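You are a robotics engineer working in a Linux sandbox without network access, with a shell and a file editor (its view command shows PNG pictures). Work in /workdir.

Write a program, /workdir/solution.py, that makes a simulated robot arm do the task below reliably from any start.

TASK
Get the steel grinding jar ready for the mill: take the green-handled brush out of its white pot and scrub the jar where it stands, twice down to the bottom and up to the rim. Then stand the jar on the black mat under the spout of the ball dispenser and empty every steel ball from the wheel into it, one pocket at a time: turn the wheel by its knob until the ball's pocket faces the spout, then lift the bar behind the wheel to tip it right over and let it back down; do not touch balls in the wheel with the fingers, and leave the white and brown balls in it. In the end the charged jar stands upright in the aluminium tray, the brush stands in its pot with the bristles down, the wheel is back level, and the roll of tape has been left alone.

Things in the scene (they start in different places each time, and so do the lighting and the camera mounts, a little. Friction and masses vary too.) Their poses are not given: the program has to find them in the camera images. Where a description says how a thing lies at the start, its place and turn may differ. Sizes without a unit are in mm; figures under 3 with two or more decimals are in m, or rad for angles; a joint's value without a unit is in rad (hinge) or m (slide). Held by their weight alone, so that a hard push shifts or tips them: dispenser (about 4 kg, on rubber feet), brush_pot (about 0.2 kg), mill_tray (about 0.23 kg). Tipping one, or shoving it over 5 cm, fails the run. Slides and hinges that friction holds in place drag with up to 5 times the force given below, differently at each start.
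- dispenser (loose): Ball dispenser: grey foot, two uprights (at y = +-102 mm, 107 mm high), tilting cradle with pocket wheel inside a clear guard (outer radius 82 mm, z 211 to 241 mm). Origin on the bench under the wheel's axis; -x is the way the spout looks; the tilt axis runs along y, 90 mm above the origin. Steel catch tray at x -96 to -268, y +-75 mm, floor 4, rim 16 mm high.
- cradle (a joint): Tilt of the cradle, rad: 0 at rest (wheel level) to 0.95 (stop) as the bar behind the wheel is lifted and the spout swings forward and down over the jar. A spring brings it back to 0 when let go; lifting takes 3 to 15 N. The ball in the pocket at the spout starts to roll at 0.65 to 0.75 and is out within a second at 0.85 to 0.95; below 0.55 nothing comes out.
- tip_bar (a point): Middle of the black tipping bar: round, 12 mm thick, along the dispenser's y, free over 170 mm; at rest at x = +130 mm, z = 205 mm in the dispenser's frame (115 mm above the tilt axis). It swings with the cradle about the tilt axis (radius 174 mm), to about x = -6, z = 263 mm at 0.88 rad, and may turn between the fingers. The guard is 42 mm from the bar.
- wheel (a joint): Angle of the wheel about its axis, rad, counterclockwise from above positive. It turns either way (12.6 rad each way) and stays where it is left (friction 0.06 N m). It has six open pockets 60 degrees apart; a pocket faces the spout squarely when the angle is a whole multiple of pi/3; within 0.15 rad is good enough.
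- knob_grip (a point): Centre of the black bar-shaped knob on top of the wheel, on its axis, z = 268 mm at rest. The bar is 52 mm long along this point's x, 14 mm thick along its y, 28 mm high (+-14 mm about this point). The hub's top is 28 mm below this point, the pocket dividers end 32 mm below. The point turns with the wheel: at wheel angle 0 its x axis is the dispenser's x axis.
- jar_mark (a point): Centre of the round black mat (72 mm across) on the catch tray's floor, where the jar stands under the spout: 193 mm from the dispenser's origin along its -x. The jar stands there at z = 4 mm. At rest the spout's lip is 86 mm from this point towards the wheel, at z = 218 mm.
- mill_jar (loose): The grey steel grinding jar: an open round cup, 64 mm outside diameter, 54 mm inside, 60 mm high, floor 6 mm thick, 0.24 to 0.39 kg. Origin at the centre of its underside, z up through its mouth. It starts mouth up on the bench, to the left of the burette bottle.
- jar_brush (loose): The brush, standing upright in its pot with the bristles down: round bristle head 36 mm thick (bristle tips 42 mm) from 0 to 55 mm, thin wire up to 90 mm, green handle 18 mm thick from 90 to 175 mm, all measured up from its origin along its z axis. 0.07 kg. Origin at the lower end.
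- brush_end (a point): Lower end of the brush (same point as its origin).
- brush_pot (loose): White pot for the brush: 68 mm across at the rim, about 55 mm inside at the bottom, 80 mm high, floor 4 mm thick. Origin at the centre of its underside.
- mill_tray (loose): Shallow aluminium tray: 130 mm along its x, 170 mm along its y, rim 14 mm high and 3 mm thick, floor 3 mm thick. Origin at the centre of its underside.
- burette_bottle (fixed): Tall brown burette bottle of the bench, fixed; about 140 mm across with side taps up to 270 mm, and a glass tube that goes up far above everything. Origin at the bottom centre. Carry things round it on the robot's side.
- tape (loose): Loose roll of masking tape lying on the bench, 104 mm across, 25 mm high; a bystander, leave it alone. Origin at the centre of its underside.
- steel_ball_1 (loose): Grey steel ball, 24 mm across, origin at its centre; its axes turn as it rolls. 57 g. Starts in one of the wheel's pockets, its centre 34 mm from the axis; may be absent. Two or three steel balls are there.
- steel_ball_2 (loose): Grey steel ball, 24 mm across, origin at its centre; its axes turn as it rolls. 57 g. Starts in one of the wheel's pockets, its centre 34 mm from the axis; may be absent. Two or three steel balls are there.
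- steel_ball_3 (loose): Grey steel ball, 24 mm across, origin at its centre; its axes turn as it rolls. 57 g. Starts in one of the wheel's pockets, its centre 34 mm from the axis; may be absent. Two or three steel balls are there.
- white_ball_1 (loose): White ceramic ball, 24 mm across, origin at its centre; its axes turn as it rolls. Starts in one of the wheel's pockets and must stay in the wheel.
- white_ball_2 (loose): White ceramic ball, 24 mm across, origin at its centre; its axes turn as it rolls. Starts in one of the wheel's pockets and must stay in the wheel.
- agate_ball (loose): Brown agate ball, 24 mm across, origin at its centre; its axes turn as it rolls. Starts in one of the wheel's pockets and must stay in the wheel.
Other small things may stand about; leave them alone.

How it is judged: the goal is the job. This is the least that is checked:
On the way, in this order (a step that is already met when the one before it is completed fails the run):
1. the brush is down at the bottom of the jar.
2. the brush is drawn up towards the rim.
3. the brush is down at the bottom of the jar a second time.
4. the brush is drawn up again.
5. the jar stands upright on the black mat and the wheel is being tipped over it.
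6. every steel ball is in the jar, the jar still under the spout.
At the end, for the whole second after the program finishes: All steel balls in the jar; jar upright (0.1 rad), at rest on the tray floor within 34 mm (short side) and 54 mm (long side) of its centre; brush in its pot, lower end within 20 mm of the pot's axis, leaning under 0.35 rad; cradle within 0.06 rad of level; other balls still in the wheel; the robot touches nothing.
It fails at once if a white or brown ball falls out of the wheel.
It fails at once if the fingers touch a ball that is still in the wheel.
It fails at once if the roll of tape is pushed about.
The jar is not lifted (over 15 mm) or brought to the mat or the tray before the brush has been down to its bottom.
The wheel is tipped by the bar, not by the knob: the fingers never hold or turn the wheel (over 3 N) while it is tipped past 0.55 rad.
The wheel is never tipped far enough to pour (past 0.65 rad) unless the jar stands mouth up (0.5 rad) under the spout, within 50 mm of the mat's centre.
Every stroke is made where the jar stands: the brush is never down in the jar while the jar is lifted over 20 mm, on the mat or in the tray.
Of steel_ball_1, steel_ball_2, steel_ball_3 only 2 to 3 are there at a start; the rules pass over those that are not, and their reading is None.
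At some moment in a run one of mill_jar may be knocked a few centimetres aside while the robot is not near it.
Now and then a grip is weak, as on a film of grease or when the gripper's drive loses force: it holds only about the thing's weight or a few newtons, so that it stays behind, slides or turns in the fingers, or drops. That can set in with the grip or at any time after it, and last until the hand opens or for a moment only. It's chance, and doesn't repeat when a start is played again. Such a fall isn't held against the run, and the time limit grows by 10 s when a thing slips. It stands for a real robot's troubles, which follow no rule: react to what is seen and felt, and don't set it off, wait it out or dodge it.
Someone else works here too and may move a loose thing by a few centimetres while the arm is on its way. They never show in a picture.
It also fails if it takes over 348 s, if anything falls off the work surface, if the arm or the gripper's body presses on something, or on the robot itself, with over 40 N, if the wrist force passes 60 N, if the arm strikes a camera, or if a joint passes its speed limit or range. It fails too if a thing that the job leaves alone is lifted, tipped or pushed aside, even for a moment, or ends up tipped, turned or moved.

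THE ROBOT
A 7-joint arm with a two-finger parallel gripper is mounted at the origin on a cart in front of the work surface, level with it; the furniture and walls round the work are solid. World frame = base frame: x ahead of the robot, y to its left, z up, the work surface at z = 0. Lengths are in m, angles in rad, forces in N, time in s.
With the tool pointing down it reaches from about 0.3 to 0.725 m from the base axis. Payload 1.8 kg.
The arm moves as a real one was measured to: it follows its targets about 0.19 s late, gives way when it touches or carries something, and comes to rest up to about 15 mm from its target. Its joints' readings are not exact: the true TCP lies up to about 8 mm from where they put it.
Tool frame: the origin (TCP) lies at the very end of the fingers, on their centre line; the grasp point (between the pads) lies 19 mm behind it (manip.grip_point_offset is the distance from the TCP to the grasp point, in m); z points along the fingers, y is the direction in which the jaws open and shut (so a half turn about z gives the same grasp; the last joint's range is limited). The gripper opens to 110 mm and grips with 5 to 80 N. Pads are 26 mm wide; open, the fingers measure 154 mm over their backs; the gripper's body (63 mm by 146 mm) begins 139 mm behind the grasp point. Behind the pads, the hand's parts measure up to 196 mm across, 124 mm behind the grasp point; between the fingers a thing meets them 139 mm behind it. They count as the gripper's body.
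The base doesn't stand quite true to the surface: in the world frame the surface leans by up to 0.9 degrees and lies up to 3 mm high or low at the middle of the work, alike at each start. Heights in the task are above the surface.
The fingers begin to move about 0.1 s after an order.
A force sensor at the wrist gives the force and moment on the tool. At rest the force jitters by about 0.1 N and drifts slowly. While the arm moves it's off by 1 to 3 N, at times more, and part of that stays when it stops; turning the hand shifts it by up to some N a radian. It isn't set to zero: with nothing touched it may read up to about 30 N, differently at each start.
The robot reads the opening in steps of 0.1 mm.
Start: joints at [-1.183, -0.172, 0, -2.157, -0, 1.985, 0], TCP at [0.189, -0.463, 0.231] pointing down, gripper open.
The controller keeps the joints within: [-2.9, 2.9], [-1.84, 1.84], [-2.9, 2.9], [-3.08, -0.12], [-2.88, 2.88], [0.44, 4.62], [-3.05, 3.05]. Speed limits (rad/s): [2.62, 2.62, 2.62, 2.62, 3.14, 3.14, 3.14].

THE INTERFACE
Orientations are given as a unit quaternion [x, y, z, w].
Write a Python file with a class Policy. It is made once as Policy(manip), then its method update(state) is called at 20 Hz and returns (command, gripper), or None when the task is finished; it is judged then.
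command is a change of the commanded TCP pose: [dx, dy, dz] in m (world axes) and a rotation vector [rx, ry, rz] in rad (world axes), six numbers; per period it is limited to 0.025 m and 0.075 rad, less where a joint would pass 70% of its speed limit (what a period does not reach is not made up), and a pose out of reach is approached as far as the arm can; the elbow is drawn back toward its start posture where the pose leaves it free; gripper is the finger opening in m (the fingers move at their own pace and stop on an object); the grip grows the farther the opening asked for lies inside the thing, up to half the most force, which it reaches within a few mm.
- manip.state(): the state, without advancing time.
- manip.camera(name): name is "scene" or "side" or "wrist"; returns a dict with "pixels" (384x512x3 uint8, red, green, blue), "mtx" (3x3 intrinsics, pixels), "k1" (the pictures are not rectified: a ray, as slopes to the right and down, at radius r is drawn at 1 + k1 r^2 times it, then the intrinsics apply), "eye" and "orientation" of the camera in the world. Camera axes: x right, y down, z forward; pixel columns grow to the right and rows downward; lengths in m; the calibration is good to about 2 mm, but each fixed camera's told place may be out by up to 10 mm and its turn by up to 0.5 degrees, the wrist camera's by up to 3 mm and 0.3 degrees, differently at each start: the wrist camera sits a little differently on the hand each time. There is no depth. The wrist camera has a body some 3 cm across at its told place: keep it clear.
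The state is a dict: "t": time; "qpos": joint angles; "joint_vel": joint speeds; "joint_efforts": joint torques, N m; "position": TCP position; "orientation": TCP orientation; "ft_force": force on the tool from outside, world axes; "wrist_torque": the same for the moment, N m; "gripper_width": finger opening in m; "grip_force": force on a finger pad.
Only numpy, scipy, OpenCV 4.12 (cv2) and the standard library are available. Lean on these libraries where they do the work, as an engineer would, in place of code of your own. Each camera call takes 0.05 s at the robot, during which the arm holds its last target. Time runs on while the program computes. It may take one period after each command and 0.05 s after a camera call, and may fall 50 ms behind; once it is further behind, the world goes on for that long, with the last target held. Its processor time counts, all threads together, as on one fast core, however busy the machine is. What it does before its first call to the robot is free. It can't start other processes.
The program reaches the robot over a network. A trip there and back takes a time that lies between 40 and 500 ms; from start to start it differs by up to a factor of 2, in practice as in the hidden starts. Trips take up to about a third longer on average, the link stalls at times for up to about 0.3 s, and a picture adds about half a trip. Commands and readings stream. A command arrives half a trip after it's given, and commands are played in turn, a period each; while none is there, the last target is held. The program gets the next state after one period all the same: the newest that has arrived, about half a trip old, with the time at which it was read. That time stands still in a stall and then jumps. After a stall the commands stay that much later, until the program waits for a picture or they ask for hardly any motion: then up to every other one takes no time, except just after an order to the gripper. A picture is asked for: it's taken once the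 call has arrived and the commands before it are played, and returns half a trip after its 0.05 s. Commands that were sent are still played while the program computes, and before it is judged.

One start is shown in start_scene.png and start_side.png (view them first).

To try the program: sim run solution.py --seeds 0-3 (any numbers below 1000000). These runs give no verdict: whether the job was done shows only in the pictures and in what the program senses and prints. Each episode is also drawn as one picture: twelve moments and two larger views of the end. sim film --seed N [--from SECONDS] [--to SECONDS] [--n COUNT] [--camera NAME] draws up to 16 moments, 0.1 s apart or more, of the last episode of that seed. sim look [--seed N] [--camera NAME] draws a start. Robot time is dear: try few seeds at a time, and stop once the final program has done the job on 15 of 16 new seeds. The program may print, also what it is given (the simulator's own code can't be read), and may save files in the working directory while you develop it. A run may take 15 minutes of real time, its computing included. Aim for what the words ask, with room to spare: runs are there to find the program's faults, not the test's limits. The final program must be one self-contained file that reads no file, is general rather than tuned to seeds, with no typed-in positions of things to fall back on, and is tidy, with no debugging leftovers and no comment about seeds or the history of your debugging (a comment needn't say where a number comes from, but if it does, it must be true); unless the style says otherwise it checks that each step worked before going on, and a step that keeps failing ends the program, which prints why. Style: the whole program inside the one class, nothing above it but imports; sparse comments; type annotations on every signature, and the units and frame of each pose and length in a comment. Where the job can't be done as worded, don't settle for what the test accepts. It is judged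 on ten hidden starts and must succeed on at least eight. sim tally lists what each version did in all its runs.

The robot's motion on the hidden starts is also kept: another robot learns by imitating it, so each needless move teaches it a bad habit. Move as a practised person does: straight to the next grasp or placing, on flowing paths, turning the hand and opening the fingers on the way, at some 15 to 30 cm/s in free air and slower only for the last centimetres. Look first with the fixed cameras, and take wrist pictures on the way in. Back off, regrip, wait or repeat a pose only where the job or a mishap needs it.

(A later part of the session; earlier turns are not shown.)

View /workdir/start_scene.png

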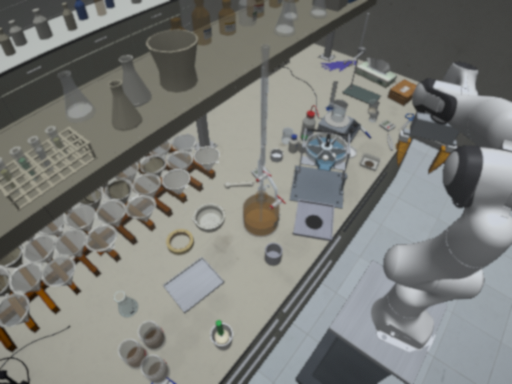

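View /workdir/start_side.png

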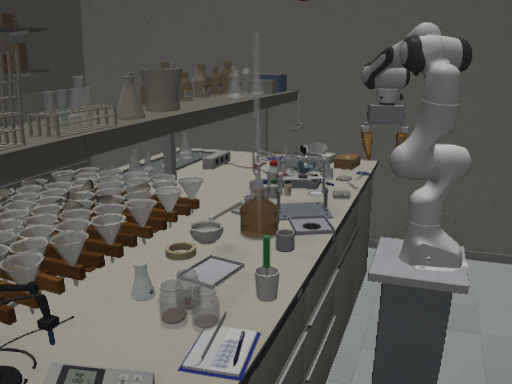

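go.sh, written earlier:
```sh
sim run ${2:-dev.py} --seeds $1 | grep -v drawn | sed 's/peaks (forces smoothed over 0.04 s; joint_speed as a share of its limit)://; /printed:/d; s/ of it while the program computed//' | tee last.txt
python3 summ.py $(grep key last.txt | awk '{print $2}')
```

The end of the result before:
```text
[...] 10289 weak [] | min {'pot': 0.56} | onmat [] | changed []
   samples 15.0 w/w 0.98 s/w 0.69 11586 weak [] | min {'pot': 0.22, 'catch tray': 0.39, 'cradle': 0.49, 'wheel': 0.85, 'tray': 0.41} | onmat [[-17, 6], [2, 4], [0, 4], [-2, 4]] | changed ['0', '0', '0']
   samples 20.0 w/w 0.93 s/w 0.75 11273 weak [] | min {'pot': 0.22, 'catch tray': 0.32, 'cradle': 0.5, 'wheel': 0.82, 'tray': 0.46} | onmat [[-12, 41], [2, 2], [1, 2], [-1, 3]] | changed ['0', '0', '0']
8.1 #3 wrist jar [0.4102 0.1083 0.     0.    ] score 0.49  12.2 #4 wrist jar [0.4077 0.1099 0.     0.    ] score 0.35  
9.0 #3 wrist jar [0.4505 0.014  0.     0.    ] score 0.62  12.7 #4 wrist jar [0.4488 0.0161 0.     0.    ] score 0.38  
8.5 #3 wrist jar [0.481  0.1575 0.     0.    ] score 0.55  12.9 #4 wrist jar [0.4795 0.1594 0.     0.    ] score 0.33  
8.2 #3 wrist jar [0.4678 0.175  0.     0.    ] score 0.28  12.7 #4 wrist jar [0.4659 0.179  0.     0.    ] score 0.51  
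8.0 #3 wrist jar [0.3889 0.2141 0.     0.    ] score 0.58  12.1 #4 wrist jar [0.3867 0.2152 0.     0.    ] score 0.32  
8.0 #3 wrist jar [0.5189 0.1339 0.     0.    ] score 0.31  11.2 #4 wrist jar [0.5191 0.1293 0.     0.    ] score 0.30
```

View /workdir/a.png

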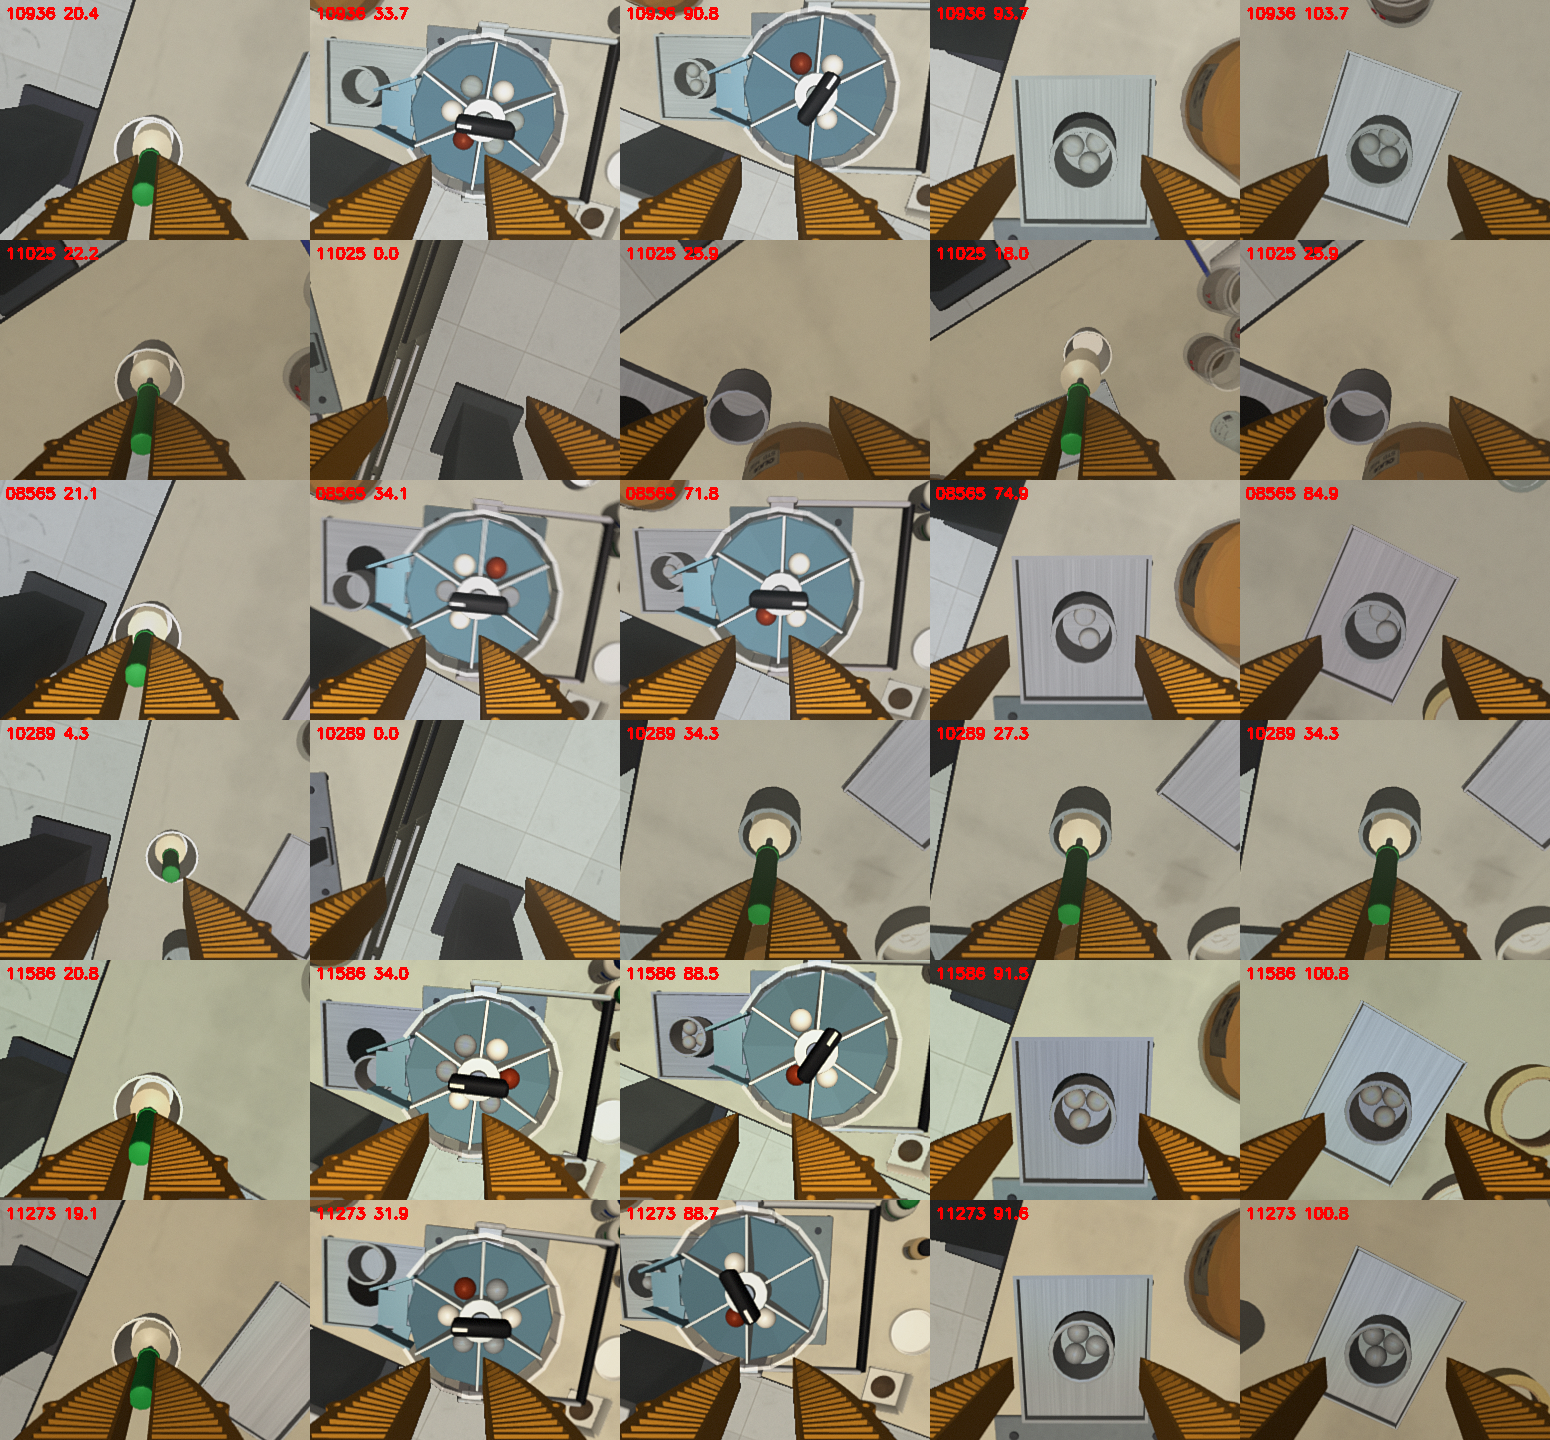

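```bash
cd /workdir && cat -n solution.py
```

```bash
cd /workdir && cat dev.py go.sh summ.py show.py ed.py; python3 show.py 11025 txt; python3 show.py 10289 txt
```

```text
     1	import itertools
     2	from collections import deque
     3	from collections.abc import Callable, Generator, Iterator, Sequence
     4	from typing import Any
     5	
     6	import cv2
     7	import numpy as np
     8	from scipy import ndimage, optimize
     9	from scipy.spatial.transform import Rotation
    10	
    11	
    12	class Policy:
    13	    """Scrubs the grinding jar, charges it with the steel balls and stands it in the tray.
    14	
    15	    Lengths are in m, angles in rad, forces in N. Positions are in the world frame unless a
    16	    comment names another. A thing's pose is [x, y, z, yaw] of its origin. A hand pose is
    17	    [x, y, z, yaw, lean] of the TCP: yaw is the heading of the tool's x axis (the camera's
    18	    side), lean tips the top of the hand that way, and the fingers point down at lean 0.
    19	    Steps are generators that yield once a period and raise RuntimeError on a mishap.
    20	    """
    21	
    22	    Step = Generator[None, None, Any]
    23	    Camera = dict[str, Any]
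    24	    # Height in m, points and outward normals as x + iy, and whether the curve shows only from
    25	    # outside (1), only from inside (-1) or always (0).
    26	    Curve = tuple[float, np.ndarray, np.ndarray, int]
    27	
    28	    DT = 0.05  # s
    29	    FAST, NEAR, SLOW, TOUCH = 0.27, 0.16, 0.08, 0.025  # m/s
    30	    TURN_RATE = 1.3  # rad/s
    31	    UP = np.array([0.0, 0.0, 1.0])
    32	    REACH = (0.3, 0.75)  # m from the base axis
    33	
    34	    # m, each in the thing's own frame
    35	    JAR_WIDTH, JAR_RIM, JAR_FLOOR, JAR_GRIP = 0.064, 0.060, 0.006, 0.024
    36	    POT_RIM, POT_FLOOR = 0.080, 0.004
    37	    HANDLE_WIDTH, HANDLE, BRUSH_GRIP = 0.018, (0.090, 0.175), 0.122
    38	    TAP_RADIUS = 0.135
    39	    # m, dispenser frame
    40	    MAT = np.array([-0.193, 0.0, 0.004])
    41	    KNOB_GRIP = np.array([0.0, 0.0, 0.257])
    42	    PIVOT_HEIGHT, BAR_ARM = 0.090, 0.130 + 0.115j  # the bar at rest from the tilt axis, x + iz
    43	    BAR_SIDE, BAR_DEPTH = -0.048, 0.023  # where along y it is gripped; TCP below its centre
    44	    BALL_RING, BALL_HEIGHT = 0.034, 0.213
    45	    POUR = 0.90  # rad of cradle tilt
    46	    SHUT = 0.0012  # m of opening below which nothing is between the fingers
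    47	    CARRY = 0.052  # m of air under the carried jar
    48	
    49	    def __init__(self, manip: Any) -> None:
    50	        self.manip = manip
    51	        self.make_outlines()
    52	        self.state = manip.state()
    53	        self.sent_position = self.state["position"].copy()
    54	        self.sent_rotation = Rotation.from_quat(self.state["orientation"])
    55	        self.target = np.r_[self.sent_position, self.sent_rotation.as_euler("ZYX")[0], 0.0]
    56	        self.opening = 0.11  # m
    57	        self.trim = np.zeros(3)  # m, added to the target to cancel the arm's standing error
    58	        self.trimming = True
    59	        self.trail = deque([(self.sent_position, self.trim)] * 10, maxlen=10)
    60	        self.lever = np.zeros(3)  # m, tool frame: the point that the trim keeps on course
    61	        self.held_width = 0.0  # m, 0 with an empty hand
    62	        self.brush_end, self.brush_axis = np.zeros(3), -self.UP  # m and unit vector, tool frame
    63	        self.jar_base = np.zeros(3)  # m, tool frame
    64	        self.wheel = 0.0  # rad; only picks the viewpoint until the wheel has been seen
    65	        self.balls = self.balls_seen = 0  # steel balls found in the wheel, and seen in the jar
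    66	        self.job = self.run()
    67	
    68	    def update(self, state: dict[str, Any]) -> tuple[np.ndarray, float] | None:
    69	        fresh = state["t"] > self.state["t"]
    70	        self.state = state
    71	        try:
    72	            next(self.job)
    73	        except StopIteration:
    74	            return None
    75	        except RuntimeError as error:
    76	            print(f"Giving up: {error}")
    77	            return None
    78	        if fresh and self.trimming:
    79	            self.adapt_trim()
    80	        rotation = self.rotation(self.target)
    81	        self.trail.append((self.target[:3] + rotation.apply(self.lever), self.trim))
    82	        step = self.limited(self.target[:3] + self.trim - self.sent_position, 0.024)
    83	        turn = self.limited((rotation * self.sent_rotation.inv()).as_rotvec(), 0.074)
    84	        self.sent_position = self.sent_position + step
    85	        self.sent_rotation = Rotation.from_rotvec(turn) * self.sent_rotation
    86	        return np.r_[step, turn], self.opening
    87	
    88	    # ---- The job ----
    89	
    90	    def run(self) -> Step:
    91	        self.survey()
    92	        yield from self.attempt(self.scrub_jar)
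    93	        yield from self.attempt(self.stow_brush)
    94	        yield from self.attempt(self.jar_to_mat)
    95	        yield from self.attempt(self.empty_wheel, tries=5)
    96	        yield from self.attempt(self.jar_to_tray)
    97	        print(f"Finished: the jar is in the tray with {self.balls_seen} of {self.balls} balls seen.")
    98	
    99	    def attempt(self, step: Callable[[], Step], tries: int = 4) -> Step:
   100	        for _ in range(tries):
   101	            try:
   102	                return (yield from step())
   103	            except RuntimeError as error:
   104	                reason = f"{step.__name__}: {error}"
   105	                print(f"{self.state['t']:.1f} s, {reason}")
   106	                yield from self.back_off()
   107	        raise RuntimeError(f"{tries} tries failed, the last in {reason}")
   108	
   109	    def back_off(self) -> Step:
   110	        self.target[:3], self.trim, self.trimming = self.state["position"], np.zeros(3), True
   111	        if self.held_width == self.JAR_WIDTH:
   112	            self.jar = np.r_[self.to_world(self.jar_base, self.state)[:2], 0.0, 0.0]
   113	        if self.held_width == self.HANDLE_WIDTH:
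   114	            self.brush = self.to_world(self.brush_end, self.state)
   115	        if not self.holding():
   116	            yield from self.release(max(self.opening, self.held_width + 0.03))
   117	        yield from self.move([(self.target + [0, 0, 0.04, 0, 0], self.SLOW)], careful=False)
   118	
   119	    def scrub_jar(self) -> Step:
   120	        if not self.holding():
   121	            yield from self.take_brush()
   122	        # Seen from straight above, the jar would be hidden by the brush: look from one side.
   123	        ahead, side = self.turned(np.eye(3)[:2], self.target[3])
   124	        side *= np.copysign(0.05, side @ (self.target[:3] - self.jar[:3]))
   125	        yield from self.carry_brush(self.jar[:3] + side, self.JAR_RIM + 0.045)
   126	        camera = self.picture("wrist")
   127	        self.see_held_brush(camera)
   128	        try:
   129	            self.jar = self.locate(camera, "jar", self.jar, 0.075)
   130	        except RuntimeError:
   131	            self.jar[:3] -= 0.03 * ahead  # it can only be behind the fingers
   132	            raise
   133	        yield from self.aim_brush(self.jar, self.JAR_RIM)
   134	        yield from self.touch_down(self.brush_pose(self.jar, self.JAR_FLOOR), 0.055)
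   135	        camera = self.picture("wrist")
   136	        end = self.see_held_brush(camera)
   137	        self.jar = self.locate(camera, "jar", self.jar, 0.015)
   138	        if self.gap(end, self.jar) > 0.016 or end[2] > self.jar[2] + 0.02:
   139	            raise RuntimeError("the brush is not on the jar's floor")
   140	        self.lead_brush(rising=True)
   141	        yield from self.move([(self.brush_pose(self.jar, self.JAR_RIM - 0.002), 0.12)])
   142	        yield from self.wait(0.15)
   143	        if self.see_held_brush(self.picture("wrist"))[2] < self.jar[2] + self.JAR_RIM - 0.014:
   144	            raise RuntimeError("the brush slid instead of coming up")
   145	        self.lead_brush(rising=False)
   146	        yield from self.touch_down(self.brush_pose(self.jar, self.JAR_FLOOR), 0.1)
   147	
   148	    def stow_brush(self) -> Step:
   149	        """Draws the brush out of the jar, which ends the second stroke, and stands it back."""
   150	        if not self.holding():
   151	            yield from self.take_brush()
   152	        yield from self.carry_brush(self.pot, self.POT_RIM + 0.045)
   153	        camera = self.picture("wrist")
   154	        self.see_held_brush(camera)
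   155	        self.pot = self.locate(camera, "pot", self.pot, 0.065)
   156	        yield from self.aim_brush(self.pot, self.POT_RIM)
   157	        yield from self.touch_down(self.brush_pose(self.pot, self.POT_FLOOR), 0.1)
   158	        camera = self.picture("wrist")
   159	        end = self.see_held_brush(camera)
   160	        if self.gap(end, self.locate(camera, "pot", self.pot, 0.015)) > 0.018:
   161	            raise RuntimeError("the brush is not in its pot")
   162	        yield from self.release(0.05)
   163	
   164	    def jar_to_mat(self) -> Step:
   165	        if not self.holding():
   166	            yield from self.take_jar()
   167	        yield from self.carry_jar(self.mat[:3], self.mat[3] + np.pi)
   168	        camera = self.picture("wrist")
   169	        self.see_held_jar(camera)
   170	        self.mat = self.locate(camera, "catch tray", self.mat, 0.04, 0.08)
   171	        self.dispenser = self.dispenser_behind(self.mat)
   172	        yield from self.set_jar_down(self.mat[:3] + self.MAT[2] * self.UP)
   173	
   174	    def empty_wheel(self) -> Step:
   175	        left, tries = None, 0
   176	        while True:
   177	            camera = yield from self.look_at_wheel()
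   178	            self.find_wheel(camera)
   179	            steel = self.steel_pockets(camera)
   180	            self.balls = max(self.balls, len(steel))
   181	            if not steel:
   182	                return
   183	            left, tries = len(steel), tries + 1 if len(steel) == left else 0
   184	            if tries > 4:
   185	                raise RuntimeError("a steel ball stays in the wheel")
   186	            turn = self.next_turn(steel)
   187	            if abs(turn) > 0.1:
   188	                yield from self.turn_wheel(turn)
   189	            elif not self.jar_on_mat(camera) or not (yield from self.tip_wheel()):
   190	                print(f"{self.state['t']:.1f} s, the jar is off the mat")
   191	                yield from self.attempt(self.jar_to_mat)
   192	
   193	    def jar_to_tray(self) -> Step:
   194	        if not self.holding():
   195	            yield from self.take_jar()
   196	        yield from self.carry_jar(self.tray[:3], self.clear_yaw(self.tray, self.target[3]))
   197	        camera = self.picture("wrist")
   198	        self.see_held_jar(camera)
   199	        self.tray = self.locate(camera, "tray", self.tray, 0.06, 0.2)
   200	        yield from self.set_jar_down(self.tray[:3] + 0.003 * self.UP)
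   201	        yield from self.move([(self.target + [0, 0, 0.09, 0, 0], self.NEAR)])
   202	        self.jar = self.locate(self.picture("wrist"), "jar", self.jar, 0.05)
   203	        offset = self.turned(self.jar[:3] - self.tray[:3], -self.tray[3])
   204	        if abs(offset[0]) > 0.026 or abs(offset[1]) > 0.046:
   205	            raise RuntimeError("the jar does not stand in the tray")
   206	
   207	    # ---- Brush ----
   208	
   209	    def take_brush(self) -> Step:
   210	        """Takes the brush from its pot, or from the jar if it has stayed behind there."""
   211	        in_pot = self.gap(self.brush, self.pot) < self.gap(self.brush, self.jar)
   212	        yaw, lean = self.jar_grip()[3:]
   213	        yield from self.travel(np.r_[(self.pot if in_pot else self.jar)[:2], 0.215, yaw, lean], 0.06)
   214	        camera = self.picture("wrist")
   215	        if in_pot:
   216	            pot = self.locate(camera, "pot", self.pot, 0.07)
   217	            self.shift_survey(pot[:2] - self.pot[:2])
   218	            self.pot, self.brush = pot, pot[:3] + self.POT_FLOOR * self.UP
   219	        else:
   220	            self.jar = self.locate(camera, "jar", self.jar, 0.075)
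   221	            self.brush = self.jar[:3] + self.JAR_FLOOR * self.UP
   222	        end, axis = self.fit_brush(camera, self.brush, self.UP, np.diag([0.005, 0.005, 0.002]), 0.2)
   223	        if np.hypot(*axis[:2]) > 0.1:  # close the jaws across a leaning brush
   224	            yaw += self.wrapped(np.arctan2(axis[1], axis[0]) - yaw, np.pi)
   225	            lean = np.arcsin(self.turned(axis, -yaw)[0])
   226	        grip = np.r_[end + self.BRUSH_GRIP * axis, yaw, lean]
   227	        yield from self.move([(grip + [0, 0, 0.065, 0, 0], self.NEAR), (grip, 0.1)])
   228	        yield from self.grip(self.HANDLE_WIDTH)
   229	        self.trimming = True
   230	        self.brush_end = self.to_tool(end, self.state) * [1, 0, 1]
   231	        self.brush_axis = Rotation.from_quat(self.state["orientation"]).inv().apply(axis)
   232	
   233	    def brush_pose(self, vessel: np.ndarray, height: float) -> np.ndarray:
   234	        """Hand pose that holds the brush upright, its end `height` above the vessel's origin."""
   235	        pose = np.r_[0, 0, 0, self.target[3], np.arctan2(-self.brush_axis[0], -self.brush_axis[2])]
   236	        pose[:3] = vessel[:3] + height * self.UP - self.rotation(pose).apply(self.brush_end)
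   237	        return pose
   238	
   239	    def carry_brush(self, vessel: np.ndarray, height: float) -> Step:
   240	        """Carries high enough to clear the pot's rim even if the handle slides."""
   241	        goal = self.brush_pose(vessel, height)
   242	        cruise = self.brush_pose(vessel, self.POT_RIM + 0.055)[2]
   243	        legs = [(goal, self.NEAR)]
   244	        if self.target[2] < goal[2] - 0.04 and self.gap(self.target, goal) > 0.03:
   245	            self.lead_brush(rising=True)
   246	            legs = [(np.r_[self.target[:2], cruise, self.target[3:]], self.NEAR),
   247	                    (np.r_[goal[:2], (cruise + goal[2]) / 2, goal[3:]], self.FAST)] + legs
   248	        yield from self.move(legs)
   249	
   250	    def lead_brush(self, rising: bool) -> None:
   251	        """Offsets joint friction, which swings the brush outward when the arm turns to rise."""
   252	        outward = np.r_[self.target[:2], 0] / np.linalg.norm(self.target[:2])
   253	        self.trim = self.trim + (-0.008 if rising else 0.008) * outward
   254	        self.trail.extend([(point, self.trim) for point, _ in self.trail])
   255	
   256	    def aim_brush(self, vessel: np.ndarray, rim: float) -> Step:
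   257	        self.set_lever(self.brush_end)
   258	        yield from self.move([(self.brush_pose(vessel, rim + 0.028), 0.12),
   259	                              (self.brush_pose(vessel, rim + 0.01), 0.04)])
   260	        yield from self.settle(0.004, axes=2)
   261	
   262	    # ---- Jar ----
   263	
   264	    def take_jar(self) -> Step:
   265	        yield from self.travel(self.jar_grip() + [0, 0, 0.075, 0, 0], 0.10)
< truncated lines 266-719 >
...for _, points, _, _ in curves) / cell) + 2
   720	        nx, ny = (int(r / cell) + pad for r in reach)
   721	        x, y = np.meshgrid(centre[0] + cell * np.arange(-nx, nx + 1),
   722	                           centre[1] + cell * np.arange(-ny, ny + 1))
   723	        fields = [self.edge_field(camera, x, y, centre[2] + z) for z, *_ in curves]
   724	        foot, corner = complex(*camera["eye"][:2]), complex(x[0, 0], y[0, 0])
   725	
   726	        def placed(pose: np.ndarray) -> Iterator[tuple]:
   727	            """Each curve's height, visible points about the origin, edge directions and field."""
   728	            spin = np.exp(1j * pose[3])
   729	            for (z, points, normals, side), field in zip(curves, fields):
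   730	                points, normals = points * spin, normals * spin
   731	                shown = side * ((foot - complex(*pose[:2]) - points) / normals).real >= 0
   732	                if shown.any():
   733	                    yield z, points[shown], normals[shown] ** 2, field
   734	
   735	        def score(pose: np.ndarray) -> float:
   736	            fits = []
   737	            for z, points, directions, field in placed(pose):
   738	                scale = (camera["eye"][2] - z - centre[2]) / (camera["eye"][2] - z - pose[2])
   739	                cells = (foot + (points + complex(*pose[:2]) - foot) * scale - corner) / cell
   740	                found = cv2.remap(field, self.pairs(cells[None]), None, cv2.INTER_LINEAR)
   741	                fits.append((found.view(np.complex64).ravel() / directions).real)
   742	            return np.hstack(fits).mean()
   743	
   744	        def best_place(yaw: float) -> np.ndarray:
   745	            fits = 0.0
   746	            for _, points, directions, field in placed(np.r_[centre[:3], yaw]):
   747	                cells = np.rint(points / cell) + pad * (1 + 1j)
   748	                kernel = np.zeros((2 * pad + 1,) * 2, complex)
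   749	                np.add.at(kernel, (cells.imag.astype(int), cells.real.astype(int)), directions)
   750	                fits = fits + cv2.matchTemplate(field, self.pairs(kernel), cv2.TM_CCORR)
   751	            best = np.unravel_index((fits * free).argmax(), fits.shape)
   752	            return np.array([x[inner][best], y[inner][best], centre[2], yaw])
   753	        inner = np.s_[pad:-pad, pad:-pad]
   754	        free = allowed(x[inner], y[inner]) if allowed else 1.0
   755	        start = max((best_place(yaw) if any(reach) else np.r_[centre[:3], yaw] for yaw in yaws),
   756	                    key=score)
   757	        units = np.array([cell, cell, 0.004 * free_height, 0.02 * (len(yaws) > 1)])
   758	        best = optimize.minimize(
   759	            lambda change: 1e-4 * change @ change - score(start + change * units), np.zeros(4),
   760	            method="Nelder-Mead",
   761	            options={"initial_simplex": np.eye(5, 4, -1), "xatol": 0.1, "fatol": 1e-3})
   762	        return start + best.x * units, -best.fun
   763	
   764	    def plan_view(self, camera: Camera, x: np.ndarray, y: np.ndarray, z: float) -> np.ndarray:
   765	        """The picture's channels at the grid points x, y of the level plane at height z."""
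   766	        pixels = self.project(camera, np.dstack([x, y, np.full_like(x, z)])).astype(np.float32)
   767	        return cv2.remap(camera["layers"], pixels, None, cv2.INTER_LINEAR,
   768	                         borderMode=cv2.BORDER_REPLICATE).astype(np.float32)
   769	
   770	    def edge_field(self, camera: Camera, x: np.ndarray, y: np.ndarray, z: float) -> np.ndarray:
   771	        """Edge directions (doubled angle, contrast evened out) in a plan view at height z."""
   772	        view = self.plan_view(camera, x, y, z)
   773	        hidden = cv2.dilate(view[..., 3], np.ones((3, 3))) > 0
   774	        view = np.log(view[..., :3] + 10)
   775	        gx, gy = cv2.Sobel(view, -1, 1, 0, scale=1 / 8), cv2.Sobel(view, -1, 0, 1, scale=1 / 8)
   776	        xx, xy, yy = (np.einsum("ijk,ijk->ij", a, b) for a, b in ((gx, gx), (gx, gy), (gy, gy)))
   777	        level = 1.4 * cv2.GaussianBlur(xx + yy, (0, 0), 1.5) + 0.025 ** 2
   778	        level[hidden] = np.inf
   779	        return cv2.GaussianBlur(np.dstack([(xx - yy) / level, 2 * xy / level]), (0, 0), 0.6)
   780	
   781	    def make_outlines(self) -> None:
   782	        """Level edges of each thing, in m in its own frame (the catch tray's is at the mat)."""
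   783	        def ring(radius: float) -> np.ndarray:
   784	            normals = np.exp(1j * np.linspace(0, 2 * np.pi, int(radius * 4000), endpoint=False))
   785	            return np.array([radius * normals, normals])
   786	
   787	        def line(a: complex, b: complex) -> np.ndarray:
   788	            points = np.linspace(a, b, int(abs(b - a) / 0.0015))
   789	            return np.array([points, np.full(len(points), 1j * (b - a) / abs(b - a))])
   790	
   791	        def box(x0: float, x1: float, y: float) -> np.ndarray:
   792	            corners = [x0 - 1j * y, x1 - 1j * y, x1 + 1j * y, x0 + 1j * y]
   793	            return np.hstack([line(a, b) for a, b in zip(corners, np.roll(corners, 1))])
   794	
   795	        def level(z: float, *parts: np.ndarray, side: int = 0) -> Policy.Curve:
   796	            return z, *np.hstack(parts), side
   797	        dividers = [line(0.026 + side, 0.072 + side) * np.exp(1j * np.pi * (k + 0.5) / 3)
   798	                    for k in range(6) for side in (0.0015j, -0.0015j)]
   799	        catch_inside, catch_outside = box(-0.071, 0.097, 0.071), box(-0.075, 0.101, 0.075)
   800	        tray_inside, tray_outside = box(-0.062, 0.062, 0.082), box(-0.065, 0.065, 0.085)
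   801	        self.outlines = {
   802	            "jar": [level(0.060, ring(0.032), ring(0.027)), level(0.006, ring(0.027), side=-1),
   803	                    level(0.0, ring(0.032), side=1)],
   804	            "pot": [level(0.080, ring(0.034), ring(0.0315))],
   805	            "tray": [level(0.014, tray_inside, tray_outside), level(0.003, tray_inside, side=-1),
   806	                     level(0.0, tray_outside, side=1)],
   807	            "ball": [level(0.012, ring(0.012))],
   808	            "mat": [level(0.004, ring(0.036))],
   809	            "catch tray": [level(0.004, ring(0.036)), level(0.016, catch_inside, catch_outside),
   810	                           level(0.004, catch_inside, side=-1), level(0.0, catch_outside, side=1)],
   811	            "tray and foot": [level(0.004, ring(0.036)),
   812	                              level(0.016, catch_outside, box(0.093, 0.299, 0.113))],
   813	            "cradle": [level(0.241, ring(0.022), ring(0.079), ring(0.083)),
   814	                       level(0.205, line(0.124 - 0.08j, 0.124 + 0.08j),
   815	                             line(0.136 - 0.08j, 0.136 + 0.08j))],
   816	            "wheel": [level(0.236, *dividers)]}
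   817	
   818	    def note(self, *a: Any) -> None:
   819	        pass
   820	
   821	    def see_held_jar(self, camera: Camera) -> None:
   822	        """Updates where the jar sits in the fingers, and masks it out of the picture."""
   823	        hand = self.hand_in(camera)
   824	        guess = np.r_[self.to_world(self.jar_base, hand), 0.0]
   825	        jar, score = max((self.match(camera, "jar", guess - [0, 0, slid, 0], (0.008, 0.008),
   826	                                     np.zeros(1), 0.001, True) for slid in (0, 0.012, 0.024)),
   827	                         key=lambda fit: fit[1])
   828	        if score < 0.3:
   829	            raise RuntimeError("the jar is not upright in the fingers")
   830	        self.jar_base = self.to_tool(jar[:3], hand)
   831	        self.mask_cylinder(camera, jar[:3], self.JAR_RIM * self.UP, 0.034)
   832	
   833	    def mask_cylinder(self, camera: Camera, base: np.ndarray, axis: np.ndarray,
   834	                      radius: float) -> None:
   835	        angles = np.arange(0, 2 * np.pi, 0.2)
   836	        circle = base + radius * np.c_[np.cos(angles), np.sin(angles), 0 * angles]
   837	        outline = np.rint(self.project(camera, np.vstack([circle, circle + axis]))).astype(np.int32)
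   838	        cv2.fillConvexPoly(camera["layers"], cv2.convexHull(outline), (0, 0, 0, 255))
   839	
   840	    def see_held_brush(self, camera: Camera) -> np.ndarray:
   841	        """Updates how the brush sits in the fingers, masks it out and returns its end."""
   842	        hand = self.hand_in(camera)
   843	        rotation = Rotation.from_quat(hand["orientation"])
   844	        spread = rotation.as_matrix() @ np.diag([0.002, 0.004, 0.02])
   845	        end, axis = self.fit_brush(camera, self.to_world(self.brush_end, hand),
   846	                                   rotation.apply(self.brush_axis), spread, 0.1)
   847	        self.brush_end, self.brush_axis = self.to_tool(end, hand), rotation.inv().apply(axis)
   848	        self.mask_cylinder(camera, end, 0.055 * axis, 0.022)
   849	        self.mask_cylinder(camera, end, self.HANDLE[1] * axis, 0.01)
   850	        return end
   851	
   852	    def hand_in(self, camera: Camera) -> dict[str, np.ndarray]:
   853	        """The TCP's position and orientation at the moment of a wrist picture."""
   854	        offset, turn = self.mount
   855	        rotation = Rotation.from_quat(camera["orientation"]) * turn.inv()
   856	        return {"position": camera["eye"] - rotation.apply(offset),
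   857	                "orientation": rotation.as_quat()}
   858	
   859	    def fit_brush(self, camera: Camera, end: np.ndarray, axis: np.ndarray, spread: np.ndarray,
   860	                  swing: float) -> tuple[np.ndarray, np.ndarray]:
   861	        """The brush's end and axis that explain the green handle's silhouette.
   862	
   863	        The columns of `spread` (m) say how far the handle may be from the guess, `swing` how
   864	        far it may be turned.
   865	        """
   866	        middle = end + np.mean(self.HANDLE) * axis
   867	        labels, count = ndimage.label(self.green(camera))
   868	        sizes = np.bincount(labels.ravel())
   869	        blobs = [np.argwhere(labels == k)[:, ::-1] for k in range(1, count + 1) if sizes[k] > 60]
   870	        if not blobs:
   871	            raise RuntimeError("the brush's handle is not to be seen")
   872	        blob = min(blobs, key=lambda b: np.linalg.norm(b.mean(0) - self.project(camera, middle)))
   873	        angles = np.linspace(0, 2 * np.pi, 24, endpoint=False)
   874	        fan = np.array([np.cos(angles), np.sin(angles)])
   875	        across = np.linalg.svd(axis[None])[2][1:]
   876	        rim = self.HANDLE_WIDTH / 2 * fan.T @ across
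   877	        if self.held_width:
   878	            fan = fan[:, np.abs(fan[1]) > 0.7]  # the fingers hide the handle's flanks
   879	        extent = (blob @ fan).max(0) + 0.3
   880	        handle = np.vstack([rim + side * np.ptp(self.HANDLE) / 2 * axis for side in (-1, 1)])
   881	
   882	        def residuals(change: np.ndarray) -> np.ndarray:
   883	            turn = Rotation.from_rotvec(swing * change[3:] @ across)
   884	            outline = self.project(camera, middle + spread @ change[:3] + turn.apply(handle))
   885	            return np.r_[(outline @ fan).max(0) - extent, change]
   886	        fit = optimize.least_squares(residuals, np.zeros(5), loss="soft_l1", max_nfev=25)
   887	        self.note("brush", np.round(fit.x, 2), np.abs(fit.fun[:-5]).mean().round(2))
   888	        if np.abs(fit.fun[:-5]).mean() > 2.5:
   889	            raise RuntimeError("the brush does not sit as expected")
   890	        axis = Rotation.from_rotvec(swing * fit.x[3:] @ across).apply(axis)
   891	        return middle + spread @ fit.x[:3] - np.mean(self.HANDLE) * axis, axis
   892	
   893	    @staticmethod
   894	    def green(camera: Camera) -> np.ndarray:
   895	        red, green, blue = np.moveaxis(camera["pixels"].astype(np.float32), 2, 0)
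   896	        return green > 1.2 * np.maximum(red, blue) + 5
   897	
   898	    def largest_blob(self, camera: Camera, mask: np.ndarray, z: float) -> np.ndarray:
   899	        """[x, y] of the largest patch of the mask that is in reach when taken to be at height z."""
   900	        _, _, stats, centres = cv2.connectedComponentsWithStats(mask.astype(np.uint8))
   901	        for k in 1 + np.argsort(-stats[1:, cv2.CC_STAT_AREA]):
   902	            slopes = cv2.undistortPoints(centres[k], camera["mtx"],
   903	                                         np.array([camera["k1"], 0, 0, 0])).ravel()
   904	            ray = Rotation.from_quat(camera["orientation"]).apply([*slopes, 1])
   905	            point = (camera["eye"] + ray * (z - camera["eye"][2]) / ray[2])[:2]
   906	            if point[0] > 0 and self.REACH[0] < np.linalg.norm(point) < self.REACH[1]:
   907	                return point
   908	        raise RuntimeError("the scene camera does not show the brush or the bottle")
   909	
   910	    # ---- Geometry ----
   911	
   912	    @staticmethod
   913	    def project(camera: Camera, points: np.ndarray) -> np.ndarray:
   914	        local = (points - camera["eye"]) @ Rotation.from_quat(camera["orientation"]).as_matrix()
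   915	        slopes = local[..., :2] / local[..., 2:]
   916	        slopes = slopes * (1 + camera["k1"] * (slopes ** 2).sum(-1, keepdims=True))
   917	        return slopes * np.diag(camera["mtx"])[:2] + camera["mtx"][:2, 2]
   918	
   919	    @staticmethod
   920	    def rotation(pose: np.ndarray) -> Rotation:
   921	        return Rotation.from_euler("ZYX", [pose[3], pose[4], np.pi])
   922	
   923	    @staticmethod
   924	    def to_tool(point: np.ndarray, hand: dict[str, Any]) -> np.ndarray:
   925	        return Rotation.from_quat(hand["orientation"]).inv().apply(point - hand["position"])
   926	
   927	    @staticmethod
   928	    def to_world(point: np.ndarray, hand: dict[str, Any]) -> np.ndarray:
   929	        return hand["position"] + Rotation.from_quat(hand["orientation"]).apply(point)
   930	
   931	    @staticmethod
   932	    def turned(vector: Sequence[float], yaw: float) -> np.ndarray:
   933	        return Rotation.from_euler("z", yaw).apply(vector)
   934	
   935	    @staticmethod
   936	    def gap(a: np.ndarray, b: np.ndarray) -> float:
   937	        """Level distance between two positions or poses."""
   938	        return float(np.linalg.norm(a[:2] - b[:2]))
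   939	
   940	    @staticmethod
   941	    def pairs(numbers: np.ndarray) -> np.ndarray:
   942	        """A complex array as a two-channel image."""
   943	        return np.dstack([numbers.real, numbers.imag]).astype(np.float32)
   944	
   945	    @staticmethod
   946	    def limited(vector: np.ndarray, length: float) -> np.ndarray:
   947	        return vector * min(1.0, length / (np.linalg.norm(vector) + 1e-12))
   948	
   949	    @staticmethod
   950	    def wrapped(angle: Any, period: float = 2 * np.pi) -> Any:
   951	        return (angle + period / 2) % period - period / 2
```

```text
import sys, pickle, time, traceback, numpy as np
sys.path.insert(0,'/workdir')
import solution
np.set_printoptions(precision=4,suppress=True,linewidth=200)
class Rec:
    def __init__(s,m,p): s.m=m; s.p=p; s.pics=[]
    def state(s): return s.m.state()
    def camera(s,n):
        c=s.m.camera(n); c['name']=n; c['t']=s.p.state['t']; c['fits']=[]; s.pics.append(c); return c
class Policy(solution.Policy):
    def __init__(s,m):
        s.log=[]; s.txt=[]; super().__init__(Rec(m,s))
    def note(s,*a): s.txt.append('%.1f '%s.state['t']+' '.join(map(str,a)))
    def match(s,c,n,g,*a,**k):
        r=super().match(c,n,g,*a,**k); c['fits'].append((n,r[0].copy())); s.note('#%d'%(len(s.manip.pics)-1),c['name'],n,r[0],'score %.2f'%r[1],'moved',((r[0][:3]-g[:3])*1e3).round(1)); return r
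    def fit_brush(s,c,*a,**k):
        r=super().fit_brush(c,*a,**k); c['fits'].append(('brush',r)); s.note('#%d'%(len(s.manip.pics)-1),'brush',r[0],r[1]); return r
    def stack(s):
        g=s.job; o=[]
        while g is not None and hasattr(g,'gi_code'): o.append(g.gi_code.co_name); g=g.gi_yieldfrom
        return '/'.join(x for x in o if x not in('run','attempt'))
    def update(s,st):
        try: r=super().update(st)
        except Exception: traceback.print_exc(file=sys.stdout); r=None
        s.log.append((st,s.target.copy(),s.trim.copy(),s.opening,s.stack()))
        if len(s.log)==1:
            s.key='%05d'%int(s.manip.pics[1]['eye'][0]*1e5); print('key',s.key); s.f=open('d/run_%s.pkl'%s.key,'wb'); s.nl=s.np_=s.nt=0
        if r is None or len(s.log)%20==0:
            pickle.dump((s.log[s.nl:],[{k:v for k,v in c.items() if k!='layers'} for c in s.manip.pics[s.np_:] if len(s.manip.pics)<75],s.txt[s.nt:]),s.f); s.f.flush(); s.nl,s.np_,s.nt=len(s.log),len(s.manip.pics),len(s.txt)
        return r
sim run ${2:-dev.py} --seeds $1 | grep -v drawn | sed 's/peaks (forces smoothed over 0.04 s; joint_speed as a share of its limit)://; /printed:/d; s/ of it while the program computed//' | tee last.txt
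python3 summ.py $(grep key last.txt | awk '{print $2}')
from show import *
import itertools
p=mk(); ims=[]
for k in sys.argv[1:]:
    L,P,T=rd(k); o=[]
    # grips: slips and weak force
    for held,g in itertools.groupby(L,key=lambda l:l[3]==0):
        g=list(g)
        if held and len(g)>15:
            w=np.array([l[0]['gripper_width'] for l in g[14:]])*1e3; f=np.array([l[0]['grip_force'] for l in g[14:]])
            if np.ptp(w)>2.9 or f.min()<30: o.append('%s@%.0f w%.0f-%.0f f%.0f(%d)'%(g[0][4].split('/')[-2],g[0][0]['t'],w.min(),w.max(),f.min(),(f<30).sum()))
    lo={}
    for t in T:
        if 'score' in t and 'wrist' in t:
            n=t.split('wrist ')[1].split(' [')[0]; 
            if n in('pot','cradle','wheel','tray','catch tray'): lo.setdefault(n,[]).append(float(t.split('score ')[1][:4]))
    off=[]
    for c in P:
        ns=[n for n,_ in c['fits']]
        if ns[-2:]==['catch tray','jar']: off.append((p.turned(c['fits'][-1][1][:3]-c['fits'][-2][1][:3],-c['fits'][-2][1][3])[:2]*1e3).round().astype(int).tolist())
    pk=np.array([t.split()[2:] for t in T if ' pocket ' in t],float); pk=pk[:len(pk)//6*6].reshape(-1,6,3); rat=[]
    for q in pk:
        l=np.sort(q[(q[:,1]>1.12)&(q[:,1]<1.9),2])[::-1]; rat.append([l[1]/l[0],l[2]/l[1] if len(l)>2 else 0] if len(l)>1 else [0,0])
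    if rat: print('   samples',pk[...,0].min(),'w/w %.2f s/w %.2f'%(np.min(rat,0)[0],np.max(rat,0)[1]),end=' ')
    print(k,'weak',o,'| min',{n:min(v) for n,v in lo.items()},'| onmat',off,'| changed',[t.split()[2] for t in T if 'changed' in t])
    W=[c for c in P if c['name']=='wrist']
    wh=[c for c in W if any(n=='wheel' for n,_ in c['fits'])]
    pot=[c for c in W if any(n=='pot' for n,_ in c['fits'])]
    for c in (pot[-1],(wh or W)[0],(wh or W)[-1],W[-3],W[-1]):
        im=c['pixels'][50:290,90:400].copy(); cv2.putText(im,'%s %.1f'%(k,c['t']),(5,18),0,.5,(255,0,0),2); ims.append(im)
save('a.png',grid(ims,5))
from off import *
import sys
def rd(k):
    f=open(f'd/run_{k}.pkl','rb');L,P,T=[],[],[]
    while 1:
        try: a,b,c=pickle.load(f)
        except (EOFError,pickle.UnpicklingError): return L,P,T
        L+=a;P+=b;T+=c
def draw(c,p,k=1):
    im=up(c['pixels'],k).copy()
    for n,r in c['fits']:
        if n=='brush':
            e,a=r; u=np.linalg.svd(a[None])[2][1:]; t=np.linspace(0,6.28,30); ring=np.c_[np.cos(t),np.sin(t)]@u
            pts=np.vstack([e+a*z+ring*q for z,q in((0,.02),(.055,.02),(.09,.009),(.175,.009))])
        else:
            pts=np.vstack([np.c_[(w:=q[::2]*np.exp(1j*r[3])+r[0]+1j*r[1]).real,w.imag,np.full(len(w),z+r[2])] for z,q,*_ in p.outlines[n]])
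        for u,v in (proj(c,pts)+.5)*k-.5:
            if 0<=v<im.shape[0]-1 and 0<=u<im.shape[1]-1: im[int(v+.5),int(u+.5)]=(255,0,255)
    return im
if __name__=='__main__':
    L,P,T=rd(sys.argv[1]); mode=sys.argv[2]; p=mk()
    if mode=='txt': print('\n'.join(T))
    if mode=='steps':
        last=None
        for st,tg,tr,op,s in L:
            if s!=last: print('%.2f'%st['t'],s,tg.round(3),'err',((st['position']-tg[:3])*1e3).round(0),'trim',(tr*1e3).round(0),'F',(st['ft_force']-L[0][0]['ft_force']).round(0),'w %.1f'%(st['gripper_width']*1e3),'g %.0f'%st['grip_force'])
            last=s
    if mode=='log':
        a,b=map(float,sys.argv[3:5]); n=int(sys.argv[5]) if len(sys.argv)>5 else 2
        for st,tg,tr,op,s in [l for l in L if a<=l[0]['t']<=b][::n]:
            print('%.2f'%st['t'],s.split('/',1)[-1],tg.round(3),'err',((st['position']-tg[:3])*1e3).round(1),'trim',(tr*1e3).round(0),'F',(st['ft_force']-L[0][0]['ft_force']).round(1),'w %.1f'%(st['gripper_width']*1e3),'g %.1f'%st['grip_force'])
    if mode=='pics':
        idx=[int(i) for i in sys.argv[3:]] or range(2,len(P)); ims=[]
        for i in idx:
            big=len(idx)<=6
            im=draw(P[i],p,2) if big else draw(P[i],p,1)[:340,56:456].copy()
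            cv2.putText(im,'#%d %.1f'%(i,P[i]['t']),(5,18),0,.6,(255,0,0),2); ims.append(im)
        save('a.png',grid(ims,2 if big else 5))
s=open('solution.py').read()
def rep(a,b):
    global s
    assert s.count(a)==1,(s.count(a),a); s=s.replace(a,b)
def between(a,b,new):
    global s
    i=s.index(a); j=s.index(b,i); s=s[:i]+new+s[j:]
def done(): open('solution.py','w').write(s)
0.0 #1 scene mat [ 0.4047 -0.1557  0.      0.    ] score 0.93 moved [-120.3 -155.7    0. ]
0.0 #1 scene tray and foot [ 0.4056 -0.154   0.     -1.072 ] score 0.55 moved [0.9 1.7 0. ]
0.0 #1 scene tray [ 0.5684  0.3003  0.     -0.1254] score 0.63 moved [ 43.4 300.3   0. ]
0.0 #1 scene jar [0.4393 0.0336 0.     0.    ] score 0.71 moved [-85.7  33.6   0. ]
4.6 #2 wrist pot [0.4553 0.3875 0.     0.    ] score 0.57 moved [ 5.4 -4.7  0. ]
4.6 #2 wrist pot [0.4564 0.3858 0.     0.    ] score 0.53 moved [ 1.1 -1.7  0. ]
4.6 brush [ 0.24  0.02 -0.03 -0.12  0.05] 0.29
4.6 #2 brush [0.4606 0.3845 0.004 ] [-0.023   0.0109  0.9997]
9.0 brush [-0.03  0.72  0.21  0.09  0.08] 0.25
9.0 #3 brush [0.471  0.0708 0.1078] [0.021  0.0059 0.9998]
9.0 #3 wrist jar [0.4506 0.0139 0.     0.    ] score 0.60 moved [  4.8 -13.3   0. ]
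9.0 #3 wrist jar [0.4505 0.014  0.     0.    ] score 0.62 moved [-0.1  0.2  0. ]
12.7 brush [-0.04  0.06  0.01  0.1  -0.03] 0.13
12.7 #4 brush [0.4516 0.0141 0.0052] [0.0153 0.0113 0.9998]
12.7 #4 wrist jar [0.4487 0.0159 0.     0.    ] score 0.26 moved [-1.8  1.9  0. ]
12.7 #4 wrist jar [0.4488 0.0161 0.     0.    ] score 0.38 moved [0.1 0.1 0. ]
13.8 brush [-0.07 -0.03  0.02 -0.07 -0.04] 0.28
13.8 #5 brush [0.4509 0.0166 0.0523] [-0.0202  0.0144  0.9997]
18.0 brush [-0.06 -0.01  0.01  0.01  0.01] 0.28
18.0 #6 brush [0.4515 0.3812 0.1261] [-0.0074 -0.0245  0.9997]
18.0 #6 wrist pot [0.4574 0.3835 0.     0.    ] score 0.37 moved [ 1.  -2.3  0. ]
18.0 #6 wrist pot [0.4584 0.3838 0.     0.    ] score 0.37 moved [1.  0.3 0. ]
22.2 brush [-0.03  0.04 -0.    0.04  0.03] 0.27
22.2 #7 brush [ 0.4586  0.3831 -0.0009] [0.0217 0.0028 0.9998]
22.2 #7 wrist pot [0.454  0.3893 0.     0.    ] score 0.25 moved [-4.4  5.5  0. ]
22.2 #7 wrist pot [0.4576 0.3854 0.     0.    ] score 0.27 moved [ 3.7 -3.9  0. ]
25.9 #8 wrist jar [ 0.4625 -0.0289  0.      0.    ] score 0.73 moved [ 13.7 -45.    0. ]
25.9 #8 wrist jar [ 0.4626 -0.0288  0.      0.    ] score 0.74 moved [0.1 0.2 0. ]
0.0 #1 scene mat [ 0.4077 -0.139   0.      0.    ] score 0.71 moved [-117.3 -139.     0. ]
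0.0 #1 scene tray and foot [ 0.4076 -0.1372  0.     -1.1903] score 0.46 moved [-0.2  1.8  0. ]
0.0 #1 scene tray [ 0.6031  0.323   0.     -0.1758] score 0.75 moved [ 78.1 323.    0. ]
0.0 #1 scene jar [0.4321 0.1985 0.     0.    ] score 0.66 moved [-92.9 198.5   0. ]
4.3 #2 wrist pot [0.4049 0.3369 0.     0.    ] score 0.59 moved [ 14.  -13.3   0. ]
4.3 #2 wrist pot [0.4052 0.335  0.     0.    ] score 0.56 moved [ 0.2 -1.9  0. ]
4.3 brush [-0.1  -0.83 -0.49 -0.56  1.15] 0.52
4.3 #2 brush [0.4195 0.3007 0.0074] [-0.1114  0.2278  0.9673]
8.2 brush [0.69 0.09 1.5  1.65 3.62] 0.21
8.2 #3 brush [0.4676 0.2418 0.0932] [ 0.1372 -0.3341  0.9325]
8.2 #3 wrist jar [0.4682 0.1748 0.     0.    ] score 0.23 moved [21.9 -8.6  0. ]
8.2 #3 wrist jar [0.4678 0.175  0.     0.    ] score 0.28 moved [-0.4  0.2  0. ]
12.7 brush [-0.42 -0.74 -1.14 -0.24 -4.05] 0.59
12.7 #4 brush [0.4663 0.1275 0.0189] [-0.0341  0.3826  0.9233]
12.7 #4 wrist jar [0.466 0.179 0.    0.   ] score 0.45 moved [-1.7  4.   0. ]
12.7 #4 wrist jar [0.4659 0.179  0.     0.    ] score 0.51 moved [-0.2  0.   0. ]
15.1 brush [ 0.46  0.77  1.11 -0.03 -4.06] 0.19
15.1 #5 brush [0.4941 0.2328 0.1016] [ 0.112  -0.3054  0.9456]
15.1 #5 wrist jar [0.4741 0.1735 0.     0.    ] score 0.39 moved [ 8.2 -5.5  0. ]
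15.1 #5 wrist jar [0.4737 0.1734 0.     0.    ] score 0.42 moved [-0.4 -0.1  0. ]
20.1 brush [-0.36 -0.35 -1.58 -0.99 -5.  ] 0.33
20.1 #6 brush [0.4815 0.1187 0.0331] [-0.103   0.469   0.8772]
20.1 #6 wrist jar [0.4717 0.1779 0.     0.    ] score 0.48 moved [-2.   4.4  0. ]
20.1 #6 wrist jar [0.4715 0.1782 0.     0.    ] score 0.57 moved [-0.1  0.3  0. ]
22.4 brush [ 0.59  0.35  1.54  0.56 -4.99] 0.2
22.4 #7 brush [0.4922 0.2439 0.0962] [ 0.1519 -0.3941  0.9064]
22.4 #7 wrist jar [0.4802 0.1712 0.     0.    ] score 0.35 moved [ 8.7 -7.   0. ]
22.4 #7 wrist jar [0.4797 0.1716 0.     0.    ] score 0.39 moved [-0.5  0.4  0. ]
27.3 brush [-0.33 -0.15 -1.32 -0.93 -4.22] 0.65
27.3 #8 brush [0.4885 0.1246 0.0236] [-0.1003  0.3966  0.9125]
27.3 #8 wrist jar [0.4781 0.1762 0.     0.    ] score 0.46 moved [-1.7  4.6  0. ]
27.3 #8 wrist jar [0.4779 0.1766 0.     0.    ] score 0.53 moved [-0.2  0.5  0. ]
29.6 brush [ 0.63  0.23  1.23  0.67 -4.17] 0.15
29.6 #9 brush [0.4981 0.2314 0.0984] [ 0.1318 -0.3352  0.9329]
29.6 #9 wrist jar [0.486 0.17  0.    0.   ] score 0.33 moved [ 8.1 -6.6  0. ]
29.6 #9 wrist jar [0.4856 0.1702 0.     0.    ] score 0.37 moved [-0.4  0.2  0. ]
34.3 brush [-0.41 -0.51 -1.04 -0.49 -3.64] 0.41
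34.3 #10 brush [0.4883 0.1274 0.0152] [-0.0532  0.346   0.9367]
34.3 #10 wrist jar [0.4838 0.1746 0.     0.    ] score 0.44 moved [-1.8  4.4  0. ]
34.3 #10 wrist jar [0.4836 0.175  0.     0.    ] score 0.50 moved [-0.2  0.3  0. ]
```

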